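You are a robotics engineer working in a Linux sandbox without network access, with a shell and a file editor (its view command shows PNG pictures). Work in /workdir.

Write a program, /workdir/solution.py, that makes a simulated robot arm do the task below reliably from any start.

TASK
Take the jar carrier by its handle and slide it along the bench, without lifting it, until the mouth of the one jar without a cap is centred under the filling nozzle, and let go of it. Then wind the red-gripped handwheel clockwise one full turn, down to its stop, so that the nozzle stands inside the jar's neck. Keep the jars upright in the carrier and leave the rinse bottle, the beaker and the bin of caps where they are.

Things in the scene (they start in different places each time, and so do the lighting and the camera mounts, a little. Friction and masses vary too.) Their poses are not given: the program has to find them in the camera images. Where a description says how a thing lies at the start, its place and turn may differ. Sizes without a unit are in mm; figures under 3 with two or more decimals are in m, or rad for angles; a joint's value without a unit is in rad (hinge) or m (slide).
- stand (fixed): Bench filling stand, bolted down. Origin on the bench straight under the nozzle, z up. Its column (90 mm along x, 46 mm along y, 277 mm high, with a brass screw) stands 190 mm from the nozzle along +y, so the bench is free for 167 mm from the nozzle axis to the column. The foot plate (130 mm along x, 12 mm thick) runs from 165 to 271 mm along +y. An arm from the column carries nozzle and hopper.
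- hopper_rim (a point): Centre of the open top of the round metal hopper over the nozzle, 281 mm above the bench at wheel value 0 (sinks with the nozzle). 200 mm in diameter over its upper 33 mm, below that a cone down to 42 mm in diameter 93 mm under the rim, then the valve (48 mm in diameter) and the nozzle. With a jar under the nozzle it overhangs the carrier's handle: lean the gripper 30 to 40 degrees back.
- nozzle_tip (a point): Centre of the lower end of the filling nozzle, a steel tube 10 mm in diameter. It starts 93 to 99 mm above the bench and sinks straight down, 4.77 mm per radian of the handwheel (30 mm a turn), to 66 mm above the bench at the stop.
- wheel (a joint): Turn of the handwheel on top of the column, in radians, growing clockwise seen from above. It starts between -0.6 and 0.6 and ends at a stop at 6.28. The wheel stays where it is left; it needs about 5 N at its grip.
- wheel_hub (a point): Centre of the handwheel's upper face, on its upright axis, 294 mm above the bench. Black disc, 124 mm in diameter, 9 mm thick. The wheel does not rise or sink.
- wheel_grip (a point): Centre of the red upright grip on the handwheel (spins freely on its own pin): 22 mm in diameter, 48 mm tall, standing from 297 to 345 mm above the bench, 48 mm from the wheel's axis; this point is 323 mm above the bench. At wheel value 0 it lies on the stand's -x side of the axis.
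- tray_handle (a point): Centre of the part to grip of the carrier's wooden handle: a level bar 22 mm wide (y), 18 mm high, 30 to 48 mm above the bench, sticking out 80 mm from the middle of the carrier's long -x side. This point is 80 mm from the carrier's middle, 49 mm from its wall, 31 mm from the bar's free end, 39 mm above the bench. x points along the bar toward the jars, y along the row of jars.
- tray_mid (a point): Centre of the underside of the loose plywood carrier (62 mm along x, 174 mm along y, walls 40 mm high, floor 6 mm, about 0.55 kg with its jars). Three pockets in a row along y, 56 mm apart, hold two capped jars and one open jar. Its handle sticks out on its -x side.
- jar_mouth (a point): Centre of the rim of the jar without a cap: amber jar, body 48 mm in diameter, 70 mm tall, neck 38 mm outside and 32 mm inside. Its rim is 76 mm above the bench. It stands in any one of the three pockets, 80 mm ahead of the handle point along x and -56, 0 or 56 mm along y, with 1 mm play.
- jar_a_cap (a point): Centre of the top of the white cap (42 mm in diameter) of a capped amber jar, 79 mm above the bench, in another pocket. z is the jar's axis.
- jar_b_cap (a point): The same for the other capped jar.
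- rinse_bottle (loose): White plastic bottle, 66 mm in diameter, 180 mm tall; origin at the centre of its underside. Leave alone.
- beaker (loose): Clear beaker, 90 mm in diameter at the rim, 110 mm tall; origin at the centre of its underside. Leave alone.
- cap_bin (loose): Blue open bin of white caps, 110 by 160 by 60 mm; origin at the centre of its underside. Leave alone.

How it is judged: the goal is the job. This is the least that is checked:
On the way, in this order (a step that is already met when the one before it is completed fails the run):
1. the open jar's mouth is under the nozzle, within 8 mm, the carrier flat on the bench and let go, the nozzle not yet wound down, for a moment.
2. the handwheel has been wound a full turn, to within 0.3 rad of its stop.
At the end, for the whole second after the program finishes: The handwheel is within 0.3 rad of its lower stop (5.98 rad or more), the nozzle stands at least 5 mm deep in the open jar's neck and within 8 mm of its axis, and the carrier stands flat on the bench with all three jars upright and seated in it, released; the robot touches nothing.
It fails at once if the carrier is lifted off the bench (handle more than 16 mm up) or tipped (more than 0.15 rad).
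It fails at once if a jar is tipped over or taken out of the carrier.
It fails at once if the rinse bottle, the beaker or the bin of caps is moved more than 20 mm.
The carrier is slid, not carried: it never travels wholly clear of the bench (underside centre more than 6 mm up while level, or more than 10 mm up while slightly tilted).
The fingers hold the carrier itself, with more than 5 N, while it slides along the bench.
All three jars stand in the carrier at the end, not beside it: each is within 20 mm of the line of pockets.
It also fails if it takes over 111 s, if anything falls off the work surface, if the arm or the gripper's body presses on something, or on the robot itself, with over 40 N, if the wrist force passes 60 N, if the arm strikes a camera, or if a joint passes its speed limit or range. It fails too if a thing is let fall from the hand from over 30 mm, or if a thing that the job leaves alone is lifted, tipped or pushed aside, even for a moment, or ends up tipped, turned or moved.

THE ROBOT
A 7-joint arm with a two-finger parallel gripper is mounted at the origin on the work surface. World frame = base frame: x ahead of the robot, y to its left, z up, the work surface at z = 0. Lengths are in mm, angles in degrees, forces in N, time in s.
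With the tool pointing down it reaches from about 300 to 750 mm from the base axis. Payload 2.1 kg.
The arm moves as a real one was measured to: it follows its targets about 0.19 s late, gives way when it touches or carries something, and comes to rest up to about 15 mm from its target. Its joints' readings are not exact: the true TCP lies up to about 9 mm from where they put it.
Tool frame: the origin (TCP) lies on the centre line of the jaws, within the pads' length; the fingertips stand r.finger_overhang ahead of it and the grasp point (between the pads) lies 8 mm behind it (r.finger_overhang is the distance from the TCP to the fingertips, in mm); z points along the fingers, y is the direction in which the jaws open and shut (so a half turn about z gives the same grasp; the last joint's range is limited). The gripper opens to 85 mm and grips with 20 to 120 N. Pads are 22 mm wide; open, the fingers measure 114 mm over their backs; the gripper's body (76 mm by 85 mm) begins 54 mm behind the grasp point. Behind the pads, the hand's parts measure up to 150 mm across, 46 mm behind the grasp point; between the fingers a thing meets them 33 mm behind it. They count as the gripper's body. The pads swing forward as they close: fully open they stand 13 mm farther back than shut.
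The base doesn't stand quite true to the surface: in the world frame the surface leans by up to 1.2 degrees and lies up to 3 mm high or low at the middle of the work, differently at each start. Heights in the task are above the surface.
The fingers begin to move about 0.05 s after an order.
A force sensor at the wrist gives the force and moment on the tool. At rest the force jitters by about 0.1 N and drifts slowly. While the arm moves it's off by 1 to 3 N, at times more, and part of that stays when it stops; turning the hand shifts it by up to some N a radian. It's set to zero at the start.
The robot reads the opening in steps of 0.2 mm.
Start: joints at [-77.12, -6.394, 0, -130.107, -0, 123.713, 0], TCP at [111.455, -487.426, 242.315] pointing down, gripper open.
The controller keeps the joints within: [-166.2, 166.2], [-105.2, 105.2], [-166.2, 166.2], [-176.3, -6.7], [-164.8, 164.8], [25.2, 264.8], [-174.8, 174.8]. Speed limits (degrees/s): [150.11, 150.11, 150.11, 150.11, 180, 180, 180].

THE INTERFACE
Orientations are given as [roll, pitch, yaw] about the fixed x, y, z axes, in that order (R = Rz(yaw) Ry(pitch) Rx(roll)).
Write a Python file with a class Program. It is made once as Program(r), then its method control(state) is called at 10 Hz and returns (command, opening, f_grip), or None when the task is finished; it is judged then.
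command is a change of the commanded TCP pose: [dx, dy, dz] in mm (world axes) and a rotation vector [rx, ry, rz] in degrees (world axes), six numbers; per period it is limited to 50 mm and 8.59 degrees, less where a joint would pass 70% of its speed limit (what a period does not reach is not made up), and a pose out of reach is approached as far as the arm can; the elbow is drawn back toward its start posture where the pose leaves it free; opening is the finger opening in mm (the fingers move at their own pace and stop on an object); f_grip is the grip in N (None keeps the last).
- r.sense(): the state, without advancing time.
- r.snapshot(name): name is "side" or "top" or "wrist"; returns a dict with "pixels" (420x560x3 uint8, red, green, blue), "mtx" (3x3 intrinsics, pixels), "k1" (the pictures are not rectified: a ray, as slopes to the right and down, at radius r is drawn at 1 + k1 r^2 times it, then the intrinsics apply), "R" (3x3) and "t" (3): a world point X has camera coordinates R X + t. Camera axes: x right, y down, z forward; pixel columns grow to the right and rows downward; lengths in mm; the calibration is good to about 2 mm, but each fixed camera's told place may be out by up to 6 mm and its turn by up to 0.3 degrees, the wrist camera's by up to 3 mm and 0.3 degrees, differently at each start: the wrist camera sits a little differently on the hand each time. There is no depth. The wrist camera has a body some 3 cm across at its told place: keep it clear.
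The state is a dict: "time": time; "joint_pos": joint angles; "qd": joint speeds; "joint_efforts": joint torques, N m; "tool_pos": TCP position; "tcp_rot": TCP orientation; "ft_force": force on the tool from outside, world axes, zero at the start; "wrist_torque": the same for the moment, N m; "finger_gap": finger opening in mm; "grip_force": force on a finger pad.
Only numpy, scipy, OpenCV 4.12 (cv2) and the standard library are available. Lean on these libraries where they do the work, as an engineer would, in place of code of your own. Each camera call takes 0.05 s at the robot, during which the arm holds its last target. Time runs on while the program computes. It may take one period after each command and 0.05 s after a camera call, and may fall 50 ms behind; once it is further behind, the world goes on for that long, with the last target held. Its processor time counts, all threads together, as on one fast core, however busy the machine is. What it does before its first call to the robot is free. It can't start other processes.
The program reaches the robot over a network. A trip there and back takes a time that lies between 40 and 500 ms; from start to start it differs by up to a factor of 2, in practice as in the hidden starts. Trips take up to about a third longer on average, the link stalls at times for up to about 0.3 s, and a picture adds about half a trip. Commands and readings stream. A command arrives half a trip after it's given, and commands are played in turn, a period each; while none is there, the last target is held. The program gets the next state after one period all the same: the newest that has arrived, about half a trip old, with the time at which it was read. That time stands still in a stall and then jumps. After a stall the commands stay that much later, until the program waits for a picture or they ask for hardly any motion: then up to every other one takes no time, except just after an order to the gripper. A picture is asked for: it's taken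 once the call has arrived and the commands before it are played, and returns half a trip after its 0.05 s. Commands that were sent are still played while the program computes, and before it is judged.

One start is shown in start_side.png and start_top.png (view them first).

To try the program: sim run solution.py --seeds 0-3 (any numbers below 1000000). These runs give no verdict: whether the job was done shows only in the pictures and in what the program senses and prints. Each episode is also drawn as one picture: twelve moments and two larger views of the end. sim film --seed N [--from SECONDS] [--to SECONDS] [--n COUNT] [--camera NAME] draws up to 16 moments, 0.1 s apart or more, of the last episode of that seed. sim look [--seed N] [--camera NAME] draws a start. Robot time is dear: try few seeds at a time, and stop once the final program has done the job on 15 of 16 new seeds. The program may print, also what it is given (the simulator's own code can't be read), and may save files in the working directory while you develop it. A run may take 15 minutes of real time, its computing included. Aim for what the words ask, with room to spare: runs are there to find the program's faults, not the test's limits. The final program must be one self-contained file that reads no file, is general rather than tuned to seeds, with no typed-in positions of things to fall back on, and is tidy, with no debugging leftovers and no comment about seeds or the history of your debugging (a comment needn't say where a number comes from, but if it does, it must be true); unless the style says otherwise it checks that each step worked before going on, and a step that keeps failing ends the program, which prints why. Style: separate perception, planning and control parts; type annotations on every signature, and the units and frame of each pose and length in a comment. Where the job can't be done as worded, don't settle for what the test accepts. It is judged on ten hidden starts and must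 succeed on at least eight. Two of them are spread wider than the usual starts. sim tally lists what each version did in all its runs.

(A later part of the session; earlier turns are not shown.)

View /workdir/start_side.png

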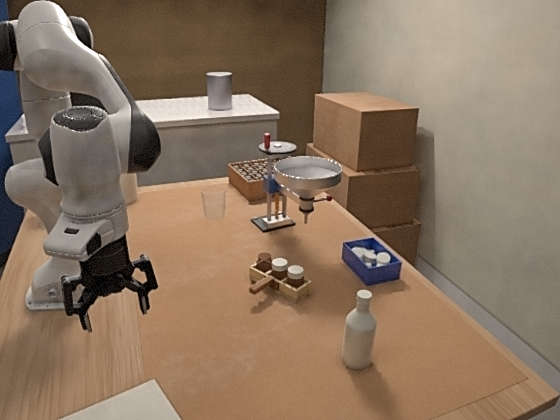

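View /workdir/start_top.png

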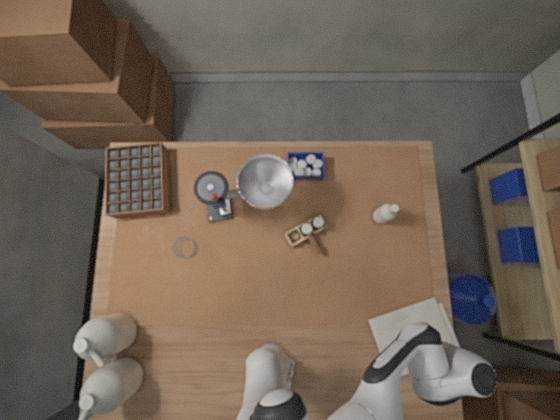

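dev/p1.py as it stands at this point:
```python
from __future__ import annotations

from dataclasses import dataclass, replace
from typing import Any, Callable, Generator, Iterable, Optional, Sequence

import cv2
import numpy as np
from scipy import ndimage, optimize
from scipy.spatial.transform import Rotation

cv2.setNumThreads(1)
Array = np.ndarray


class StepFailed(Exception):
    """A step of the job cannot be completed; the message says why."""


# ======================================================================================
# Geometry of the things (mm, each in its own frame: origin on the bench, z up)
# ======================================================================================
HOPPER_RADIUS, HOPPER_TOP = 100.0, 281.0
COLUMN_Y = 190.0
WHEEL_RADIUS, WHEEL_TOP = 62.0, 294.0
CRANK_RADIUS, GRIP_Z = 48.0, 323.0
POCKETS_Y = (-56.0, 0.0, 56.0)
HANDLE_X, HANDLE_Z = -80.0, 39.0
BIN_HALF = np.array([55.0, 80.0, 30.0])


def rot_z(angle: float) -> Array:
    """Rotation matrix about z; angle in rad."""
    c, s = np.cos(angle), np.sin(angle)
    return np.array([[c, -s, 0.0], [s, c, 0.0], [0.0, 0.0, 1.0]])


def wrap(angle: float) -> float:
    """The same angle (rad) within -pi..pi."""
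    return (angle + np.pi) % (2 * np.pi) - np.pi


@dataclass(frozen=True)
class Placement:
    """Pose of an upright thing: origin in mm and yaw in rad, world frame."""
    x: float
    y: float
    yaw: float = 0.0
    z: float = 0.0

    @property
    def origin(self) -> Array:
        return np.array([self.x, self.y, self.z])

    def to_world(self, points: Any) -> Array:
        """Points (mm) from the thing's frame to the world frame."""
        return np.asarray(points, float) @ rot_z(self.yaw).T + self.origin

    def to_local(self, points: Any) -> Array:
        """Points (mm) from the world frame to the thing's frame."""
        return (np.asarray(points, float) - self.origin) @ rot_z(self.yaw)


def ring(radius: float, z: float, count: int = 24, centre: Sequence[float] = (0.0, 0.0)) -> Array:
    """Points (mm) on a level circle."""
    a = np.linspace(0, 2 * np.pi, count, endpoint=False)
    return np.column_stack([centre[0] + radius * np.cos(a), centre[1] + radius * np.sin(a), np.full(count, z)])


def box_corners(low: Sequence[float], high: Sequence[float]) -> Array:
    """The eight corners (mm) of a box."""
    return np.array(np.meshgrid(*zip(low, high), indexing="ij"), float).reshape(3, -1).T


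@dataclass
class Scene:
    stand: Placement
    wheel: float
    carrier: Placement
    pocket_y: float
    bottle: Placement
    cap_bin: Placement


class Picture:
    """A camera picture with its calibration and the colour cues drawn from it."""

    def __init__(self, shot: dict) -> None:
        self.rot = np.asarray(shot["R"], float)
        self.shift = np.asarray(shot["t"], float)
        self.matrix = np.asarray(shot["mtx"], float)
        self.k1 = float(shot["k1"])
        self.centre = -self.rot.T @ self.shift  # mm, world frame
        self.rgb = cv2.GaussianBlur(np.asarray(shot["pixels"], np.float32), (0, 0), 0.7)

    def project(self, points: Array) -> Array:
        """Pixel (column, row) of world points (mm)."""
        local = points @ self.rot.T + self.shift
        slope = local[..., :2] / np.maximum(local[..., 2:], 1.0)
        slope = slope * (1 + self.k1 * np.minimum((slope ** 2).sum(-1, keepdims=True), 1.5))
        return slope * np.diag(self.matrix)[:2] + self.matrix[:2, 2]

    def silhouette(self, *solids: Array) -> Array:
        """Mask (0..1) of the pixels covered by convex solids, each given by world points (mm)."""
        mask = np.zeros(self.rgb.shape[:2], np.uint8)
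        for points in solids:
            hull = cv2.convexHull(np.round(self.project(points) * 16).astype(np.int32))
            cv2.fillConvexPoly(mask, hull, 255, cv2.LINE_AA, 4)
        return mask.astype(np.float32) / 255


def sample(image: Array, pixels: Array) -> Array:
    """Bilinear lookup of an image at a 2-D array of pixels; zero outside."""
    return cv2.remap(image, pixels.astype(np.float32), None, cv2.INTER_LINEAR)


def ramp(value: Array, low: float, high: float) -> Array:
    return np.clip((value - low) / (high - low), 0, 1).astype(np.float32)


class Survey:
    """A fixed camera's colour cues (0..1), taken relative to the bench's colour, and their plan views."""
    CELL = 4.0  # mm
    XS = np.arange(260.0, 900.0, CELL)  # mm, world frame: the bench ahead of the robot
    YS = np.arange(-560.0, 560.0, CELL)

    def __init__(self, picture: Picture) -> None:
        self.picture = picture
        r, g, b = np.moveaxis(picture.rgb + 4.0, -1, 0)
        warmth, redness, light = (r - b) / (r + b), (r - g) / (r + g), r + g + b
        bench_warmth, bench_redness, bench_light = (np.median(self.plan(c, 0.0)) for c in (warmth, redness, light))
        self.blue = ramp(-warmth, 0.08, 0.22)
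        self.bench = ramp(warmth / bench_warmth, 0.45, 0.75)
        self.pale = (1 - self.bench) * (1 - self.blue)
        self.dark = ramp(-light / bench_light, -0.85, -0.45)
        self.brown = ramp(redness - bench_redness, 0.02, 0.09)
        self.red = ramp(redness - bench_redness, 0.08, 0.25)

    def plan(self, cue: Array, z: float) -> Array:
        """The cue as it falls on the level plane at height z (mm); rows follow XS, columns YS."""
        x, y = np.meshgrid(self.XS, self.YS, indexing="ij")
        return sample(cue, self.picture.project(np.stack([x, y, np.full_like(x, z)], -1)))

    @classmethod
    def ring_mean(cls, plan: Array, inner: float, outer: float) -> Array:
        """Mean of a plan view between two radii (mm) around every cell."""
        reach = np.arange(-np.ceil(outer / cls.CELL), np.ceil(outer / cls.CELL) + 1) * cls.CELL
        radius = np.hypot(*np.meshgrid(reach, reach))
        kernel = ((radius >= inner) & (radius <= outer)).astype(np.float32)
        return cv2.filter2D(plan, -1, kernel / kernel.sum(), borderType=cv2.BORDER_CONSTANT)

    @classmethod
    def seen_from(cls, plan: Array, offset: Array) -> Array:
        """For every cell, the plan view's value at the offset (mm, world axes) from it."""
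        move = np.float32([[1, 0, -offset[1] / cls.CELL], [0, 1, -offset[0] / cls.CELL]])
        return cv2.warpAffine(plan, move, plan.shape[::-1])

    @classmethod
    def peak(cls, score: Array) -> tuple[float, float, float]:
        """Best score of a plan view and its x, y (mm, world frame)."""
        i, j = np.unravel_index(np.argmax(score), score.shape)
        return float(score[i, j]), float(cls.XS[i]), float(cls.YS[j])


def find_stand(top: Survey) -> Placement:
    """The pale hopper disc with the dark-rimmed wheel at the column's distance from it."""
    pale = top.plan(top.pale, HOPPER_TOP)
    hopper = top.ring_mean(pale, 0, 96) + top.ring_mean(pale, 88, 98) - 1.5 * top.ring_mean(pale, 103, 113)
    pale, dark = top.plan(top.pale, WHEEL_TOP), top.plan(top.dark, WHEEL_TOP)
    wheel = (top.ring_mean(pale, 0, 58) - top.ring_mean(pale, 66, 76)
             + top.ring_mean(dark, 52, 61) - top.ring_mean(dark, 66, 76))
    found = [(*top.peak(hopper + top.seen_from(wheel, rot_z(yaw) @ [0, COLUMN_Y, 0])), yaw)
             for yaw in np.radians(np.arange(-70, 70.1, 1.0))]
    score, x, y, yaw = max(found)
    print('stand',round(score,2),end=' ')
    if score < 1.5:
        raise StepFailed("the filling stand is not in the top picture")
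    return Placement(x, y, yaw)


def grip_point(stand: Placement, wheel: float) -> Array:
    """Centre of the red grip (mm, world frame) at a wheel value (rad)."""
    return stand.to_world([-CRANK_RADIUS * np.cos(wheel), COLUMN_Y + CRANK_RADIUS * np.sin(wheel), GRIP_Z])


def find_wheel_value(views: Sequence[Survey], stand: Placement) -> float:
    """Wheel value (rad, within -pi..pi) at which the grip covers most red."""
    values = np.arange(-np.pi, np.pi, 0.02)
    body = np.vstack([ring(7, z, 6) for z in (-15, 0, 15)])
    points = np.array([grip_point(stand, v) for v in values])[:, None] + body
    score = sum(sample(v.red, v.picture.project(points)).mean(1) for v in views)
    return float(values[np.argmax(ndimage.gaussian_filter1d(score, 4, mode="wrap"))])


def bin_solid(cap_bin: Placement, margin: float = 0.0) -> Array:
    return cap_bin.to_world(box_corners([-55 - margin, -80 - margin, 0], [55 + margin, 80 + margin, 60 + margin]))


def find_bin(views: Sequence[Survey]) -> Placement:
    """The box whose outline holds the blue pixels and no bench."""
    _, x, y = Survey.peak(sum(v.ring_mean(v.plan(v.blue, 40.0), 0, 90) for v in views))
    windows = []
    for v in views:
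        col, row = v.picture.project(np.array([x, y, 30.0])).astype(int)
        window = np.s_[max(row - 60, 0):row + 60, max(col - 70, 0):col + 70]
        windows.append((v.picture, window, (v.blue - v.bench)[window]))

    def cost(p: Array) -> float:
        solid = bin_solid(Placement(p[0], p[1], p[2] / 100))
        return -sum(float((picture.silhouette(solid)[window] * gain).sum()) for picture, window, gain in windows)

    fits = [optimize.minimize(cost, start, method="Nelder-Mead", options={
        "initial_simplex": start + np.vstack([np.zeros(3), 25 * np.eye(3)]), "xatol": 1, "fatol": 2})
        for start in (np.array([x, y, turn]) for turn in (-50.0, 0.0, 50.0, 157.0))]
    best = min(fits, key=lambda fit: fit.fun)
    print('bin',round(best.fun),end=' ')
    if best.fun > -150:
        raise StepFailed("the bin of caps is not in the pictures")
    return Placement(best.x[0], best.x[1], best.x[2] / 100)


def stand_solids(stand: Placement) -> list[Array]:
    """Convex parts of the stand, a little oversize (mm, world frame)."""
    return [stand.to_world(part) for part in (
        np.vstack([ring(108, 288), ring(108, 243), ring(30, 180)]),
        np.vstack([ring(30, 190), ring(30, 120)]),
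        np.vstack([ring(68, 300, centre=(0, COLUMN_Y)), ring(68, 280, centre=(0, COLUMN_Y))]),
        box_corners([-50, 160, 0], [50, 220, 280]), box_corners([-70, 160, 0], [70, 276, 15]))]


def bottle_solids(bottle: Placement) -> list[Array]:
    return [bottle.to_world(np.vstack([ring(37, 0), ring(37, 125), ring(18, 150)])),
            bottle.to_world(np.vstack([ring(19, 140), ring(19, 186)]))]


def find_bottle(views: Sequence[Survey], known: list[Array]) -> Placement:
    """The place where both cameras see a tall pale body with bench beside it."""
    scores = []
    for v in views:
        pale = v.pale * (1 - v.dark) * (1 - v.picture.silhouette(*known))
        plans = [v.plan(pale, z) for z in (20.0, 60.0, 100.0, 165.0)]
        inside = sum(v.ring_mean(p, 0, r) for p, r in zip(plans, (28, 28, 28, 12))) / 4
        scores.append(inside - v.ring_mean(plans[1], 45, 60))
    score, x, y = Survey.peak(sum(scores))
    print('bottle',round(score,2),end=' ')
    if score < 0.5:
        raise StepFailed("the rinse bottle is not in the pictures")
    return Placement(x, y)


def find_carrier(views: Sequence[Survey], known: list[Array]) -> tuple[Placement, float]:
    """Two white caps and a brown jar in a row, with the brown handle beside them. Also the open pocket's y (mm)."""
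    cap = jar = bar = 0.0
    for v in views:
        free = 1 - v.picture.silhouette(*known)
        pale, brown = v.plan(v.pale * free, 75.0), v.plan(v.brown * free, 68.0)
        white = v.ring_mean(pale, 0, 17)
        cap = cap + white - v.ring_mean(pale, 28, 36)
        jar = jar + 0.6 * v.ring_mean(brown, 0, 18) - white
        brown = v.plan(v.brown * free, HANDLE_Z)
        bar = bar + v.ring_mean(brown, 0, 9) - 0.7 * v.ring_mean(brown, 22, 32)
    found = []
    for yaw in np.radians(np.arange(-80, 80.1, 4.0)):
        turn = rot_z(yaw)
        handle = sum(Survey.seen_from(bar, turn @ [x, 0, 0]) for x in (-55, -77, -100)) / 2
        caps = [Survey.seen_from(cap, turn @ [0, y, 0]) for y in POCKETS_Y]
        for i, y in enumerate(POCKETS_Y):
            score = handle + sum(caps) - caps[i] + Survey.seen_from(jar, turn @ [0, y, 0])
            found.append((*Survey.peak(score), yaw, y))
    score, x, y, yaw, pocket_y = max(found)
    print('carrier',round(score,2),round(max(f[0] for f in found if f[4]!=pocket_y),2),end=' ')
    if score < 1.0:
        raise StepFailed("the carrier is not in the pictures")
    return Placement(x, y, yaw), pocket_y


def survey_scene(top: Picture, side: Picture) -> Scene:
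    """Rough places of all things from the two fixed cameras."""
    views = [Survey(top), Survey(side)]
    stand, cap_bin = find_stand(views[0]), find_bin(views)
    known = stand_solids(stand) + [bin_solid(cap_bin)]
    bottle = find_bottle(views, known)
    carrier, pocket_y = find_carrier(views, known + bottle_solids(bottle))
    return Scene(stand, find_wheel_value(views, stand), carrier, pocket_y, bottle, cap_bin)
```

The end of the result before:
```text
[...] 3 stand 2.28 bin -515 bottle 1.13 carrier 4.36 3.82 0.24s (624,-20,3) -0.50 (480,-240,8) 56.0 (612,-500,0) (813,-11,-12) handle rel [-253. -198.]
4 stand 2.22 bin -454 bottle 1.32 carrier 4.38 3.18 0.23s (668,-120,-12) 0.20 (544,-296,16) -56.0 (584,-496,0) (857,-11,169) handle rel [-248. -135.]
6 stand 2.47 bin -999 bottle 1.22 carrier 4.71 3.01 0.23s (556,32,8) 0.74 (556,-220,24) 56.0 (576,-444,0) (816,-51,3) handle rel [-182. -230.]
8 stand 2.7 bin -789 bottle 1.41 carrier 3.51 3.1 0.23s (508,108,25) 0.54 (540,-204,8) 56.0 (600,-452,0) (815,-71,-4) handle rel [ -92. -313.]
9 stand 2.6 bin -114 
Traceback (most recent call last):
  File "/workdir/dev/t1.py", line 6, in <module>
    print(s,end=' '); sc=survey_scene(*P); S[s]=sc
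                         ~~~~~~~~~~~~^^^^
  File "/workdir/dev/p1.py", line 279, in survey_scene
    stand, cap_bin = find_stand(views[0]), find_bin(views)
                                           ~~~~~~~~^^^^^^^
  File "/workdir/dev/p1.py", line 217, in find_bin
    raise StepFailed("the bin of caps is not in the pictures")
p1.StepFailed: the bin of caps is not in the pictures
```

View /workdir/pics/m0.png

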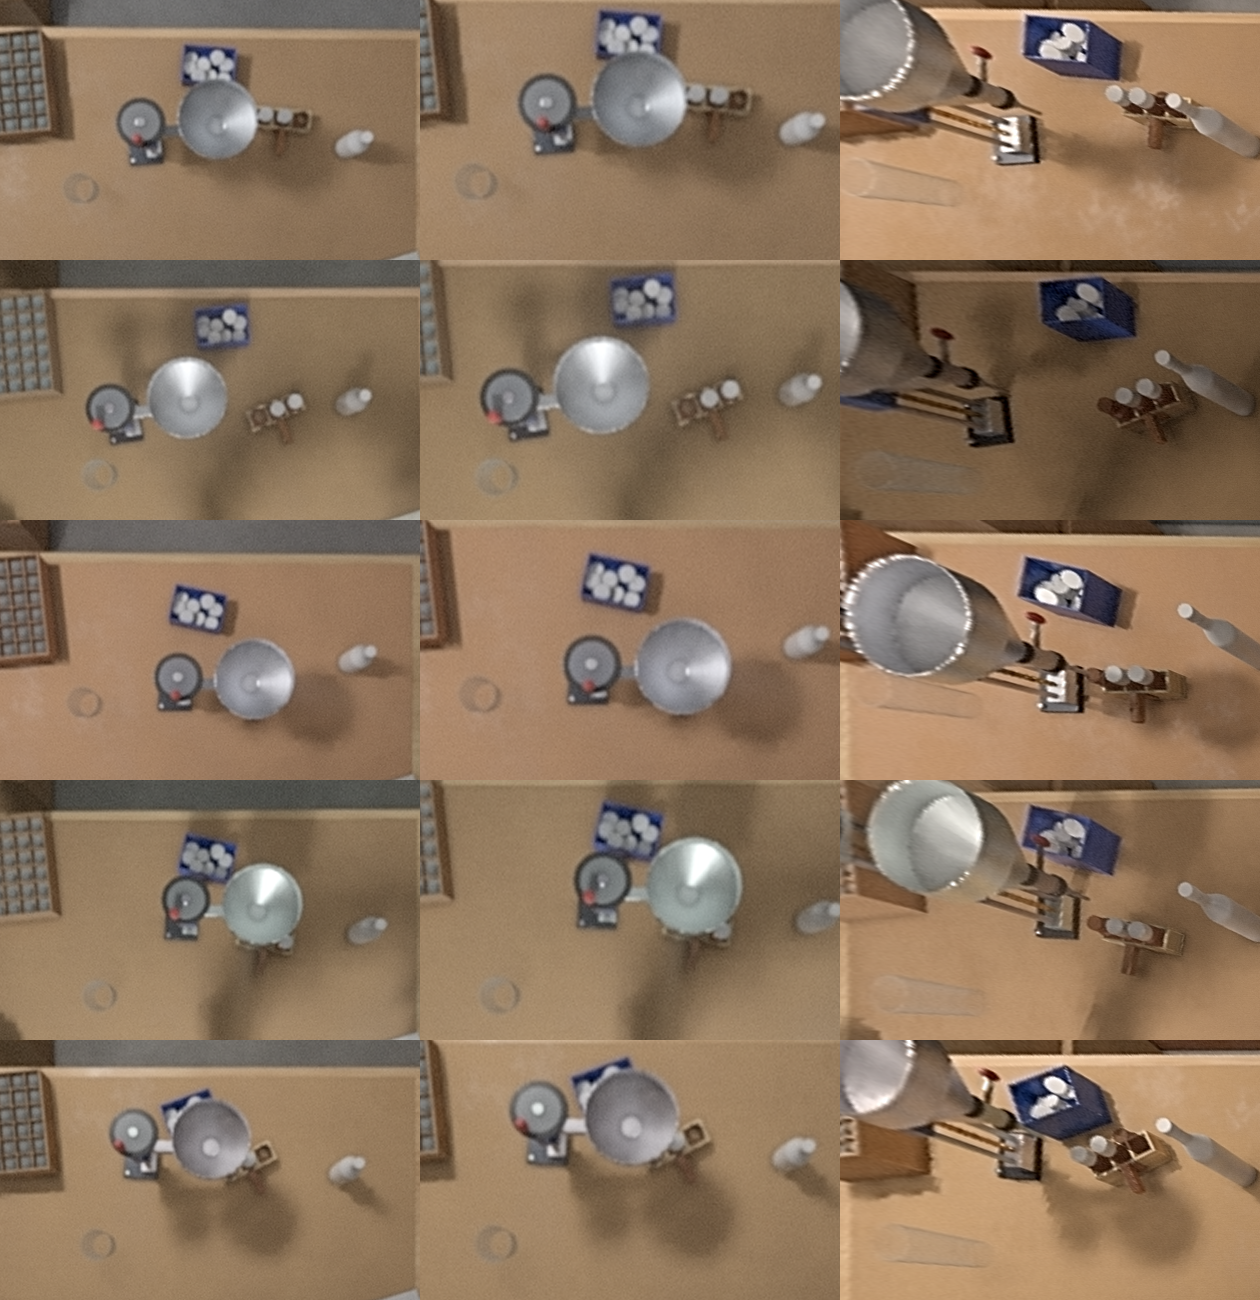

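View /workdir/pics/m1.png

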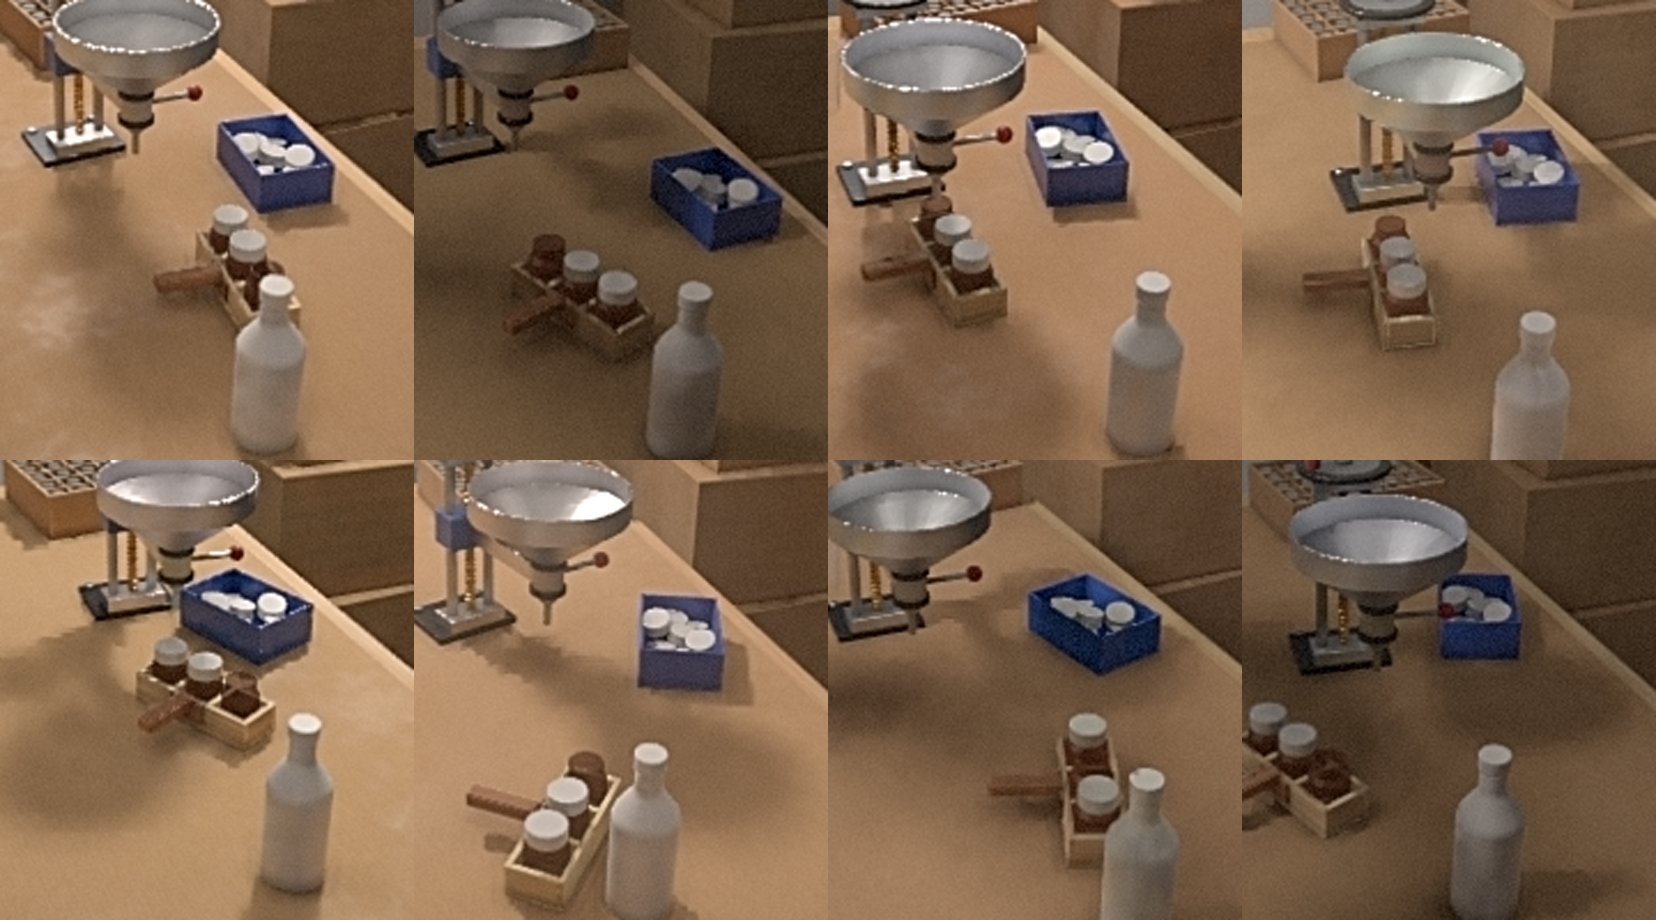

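```bash
cd /workdir; python3 - <<'E'
import re
s=open('dev/p1.py').read()
s=s.replace("self.blue = ramp(-warmth, 0.08, 0.22)","self.blue = ramp((b - g) / (b + g), 0.04, 0.12) * ramp(-warmth, 0.02, 0.10)")
open('dev/p1.py','w').write(s)
E
python3 dev/t1.py
```

```text
0 stand 2.46 bin -950 bottle 1.15 carrier 4.58 2.97 0.24s (620,-112,-8) 0.36 (588,-300,0) -56.0 (572,-480,0) (812,96,-7) handle rel [-112. -188.]
1 stand 2.74 bin -1361 bottle 1.2 carrier 3.84 2.75 0.23s (492,12,14) -0.50 (616,-192,28) 56.0 (548,-448,0) (784,-9,-3) handle rel [ -66. -238.]
2 stand 2.37 bin -926 bottle 1.23 carrier 4.3 2.94 0.24s (604,-44,4) 0.20 (664,-248,-4) -56.0 (580,-444,0) (824,-14,170) handle rel [  -6. -199.]
3 stand 2.28 bin -778 bottle 1.13 carrier 4.36 3.82 0.23s (624,-20,3) -0.50 (480,-240,8) 56.0 (612,-500,0) (813,-11,-11) handle rel [-253. -198.]
4 stand 2.3 bin -988 bottle 1.32 carrier 4.38 3.18 0.23s (668,-120,-12) 0.20 (544,-296,16) -56.0 (584,-496,0) (856,-11,-10) handle rel [-248. -135.]
6 stand 2.47 bin -1406 bottle 1.22 carrier 4.71 3.01 0.23s (556,32,8) 0.74 (556,-220,24) 56.0 (576,-444,0) (816,-51,3) handle rel [-182. -230.]
8 stand 2.71 bin -1343 bottle 1.41 carrier 3.51 3.1 0.23s (508,108,25) 0.54 (540,-204,8) 56.0 (600,-452,0) (816,-71,-4) handle rel [ -92. -313.]
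9 stand 2.61 bin -566 bottle 1.06 carrier 4.25 3.21 0.23s (604,-32,15) 0.36 (508,-336,-36) 56.0 (556,-420,0) (790,-22,-27) handle rel [  21. -302.]
12 stand 2.64 bin -1091 bottle 1.3 carrier 3.56 2.72 0.23s (476,108,5) -0.06 (468,-324,8) -56.0 (596,-464,0) (797,14,-11) handle rel [-148. -427.]
16 stand 2.58 bin -1416 bottle 1.42 carrier 3.19 2.43 0.23s (492,-124,-12) 0.28 (632,-100,4) -56.0 (604,-436,0) (779,41,6) handle rel [61. 14.]
18 stand 2.76 bin -1649 bottle 1.24 carrier 5.34 2.68 0.22s (516,-52,-2) 0.62 (616,-340,-20) 0.0 (572,-508,0) (800,-2,13) handle rel [ 112. -236.]
22 stand 2.68 bin -713 bottle 1.01 carrier 3.59 2.42 0.23s (480,-148,-1) -0.00 (672,-168,-8) -56.0 (636,-460,0) (789,44,-4) handle rel [113.   7.]
23 stand 2.38 bin -1002 bottle 0.96 carrier 4.12 3.03 0.24s (664,-48,-2) 0.26 (512,-372,0) 56.0 (640,-484,0) (823,-87,-22) handle rel [-232. -324.]
24 stand 2.8 bin -803 bottle 1.09 carrier 2.72 2.47 0.22s (504,-136,0) -0.30 (512,-188,8) 56.0 (604,-468,0) (761,9,-16) handle rel [-79. -53.]
29 stand 2.36 bin -883 bottle 1.17 carrier 4.84 3.04 0.22s (688,52,6) -0.48 (548,-152,-12) -56.0 (648,-420,0) (687,-138,-4) handle rel [-175. -229.]
30 stand 2.57 bin -1065 bottle 1.35 carrier 4.46 2.86 0.22s (500,64,13) 0.36 (536,-340,-28) -56.0 (636,-468,0) (791,38,-22) handle rel [ 141. -340.]
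31 stand 2.54 bin -1229 bottle 1.32 carrier 3.65 2.83 0.22s (680,-44,7) 0.28 (416,-316,20) 56.0 (600,-492,0) (794,-35,-1) handle rel [-421. -165.]
33 stand 2.9 bin -1356 bottle 1.2 carrier 4.19 2.92 0.23s (688,24,5) 0.18 (560,-180,4) -56.0 (628,-476,0) (684,-212,174) handle rel [-222. -195.]
35 stand 1.99 bin -1026 bottle 1.37 carrier 3.83 2.68 0.23s (564,-144,-4) -0.34 (436,-220,24) -56.0 (552,-448,0) (785,64,157) handle rel [-228.  -17.]
41 stand 2.26 bin -298 bottle 1.08 carrier 4.61 2.82 0.22s (708,52,18) 0.34 (512,-188,12) 0.0 (584,-524,0) (826,88,-25) handle rel [-322. -194.]
42 stand 2.53 bin -1333 bottle 1.14 carrier 4.1 2.35 0.22s (516,-60,2) -0.46 (560,-252,-28) -56.0 (624,-480,0) (803,-29,-1) handle rel [  49. -149.]
46 stand 2.36 bin -964 bottle 1.16 carrier 2.89 2.1 0.23s (592,-156,-2) 0.56 (532,-192,-8) 56.0 (556,-488,0) (785,-14,-14) handle rel [-134.  -44.]
47 stand 2.26 bin -903 bottle 1.14 carrier 3.8 2.65 0.22s (656,-24,-3) 0.44 (640,-148,24) -56.0 (616,-428,0) (782,32,18) handle rel [-145. -107.]
48 stand 2.79 bin -1260 bottle 1.11 carrier 3.84 3.0 0.22s (480,-68,7) 0.26 (664,-140,36) 56.0 (600,-496,0) (798,-33,12) handle rel [  27. -166.]
50 stand 2.83 bin -1766 bottle 1.54 carrier 4.49 3.18 0.22s (620,80,17) -0.36 (592,-360,-8) 56.0 (584,-520,0) (771,-64,7) handle rel [ -46. -440.]
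54 stand 2.15 bin -1190 bottle 1.22 carrier 4.82 3.53 0.23s (684,-112,-7) -0.48 (464,-352,4) 56.0 (636,-476,0) (833,-183,-29) handle rel [-316. -224.]
61 stand 2.74 bin -888 bottle 1.2 carrier 5.02 2.83 0.23s (496,-16,11) -0.06 (532,-212,-20) 0.0 (612,-452,0) (792,12,-22) handle rel [  21. -172.]
65 stand 2.79 bin -1107 bottle 1.32 carrier 3.04 2.39 0.23s (524,4,-4) 0.50 (624,-156,4) -56.0 (608,-500,0) (811,-2,-12) handle rel [   9. -167.]
67 stand 2.77 bin -1556 bottle 1.2 carrier 4.23 3.42 0.22s (476,-120,-7) 0.20 (600,-228,4) 56.0 (600,-440,0) (765,-111,1) handle rel [  36. -116.]
```

View /workdir/pics/m0.png

View /workdir/pics/m1.png

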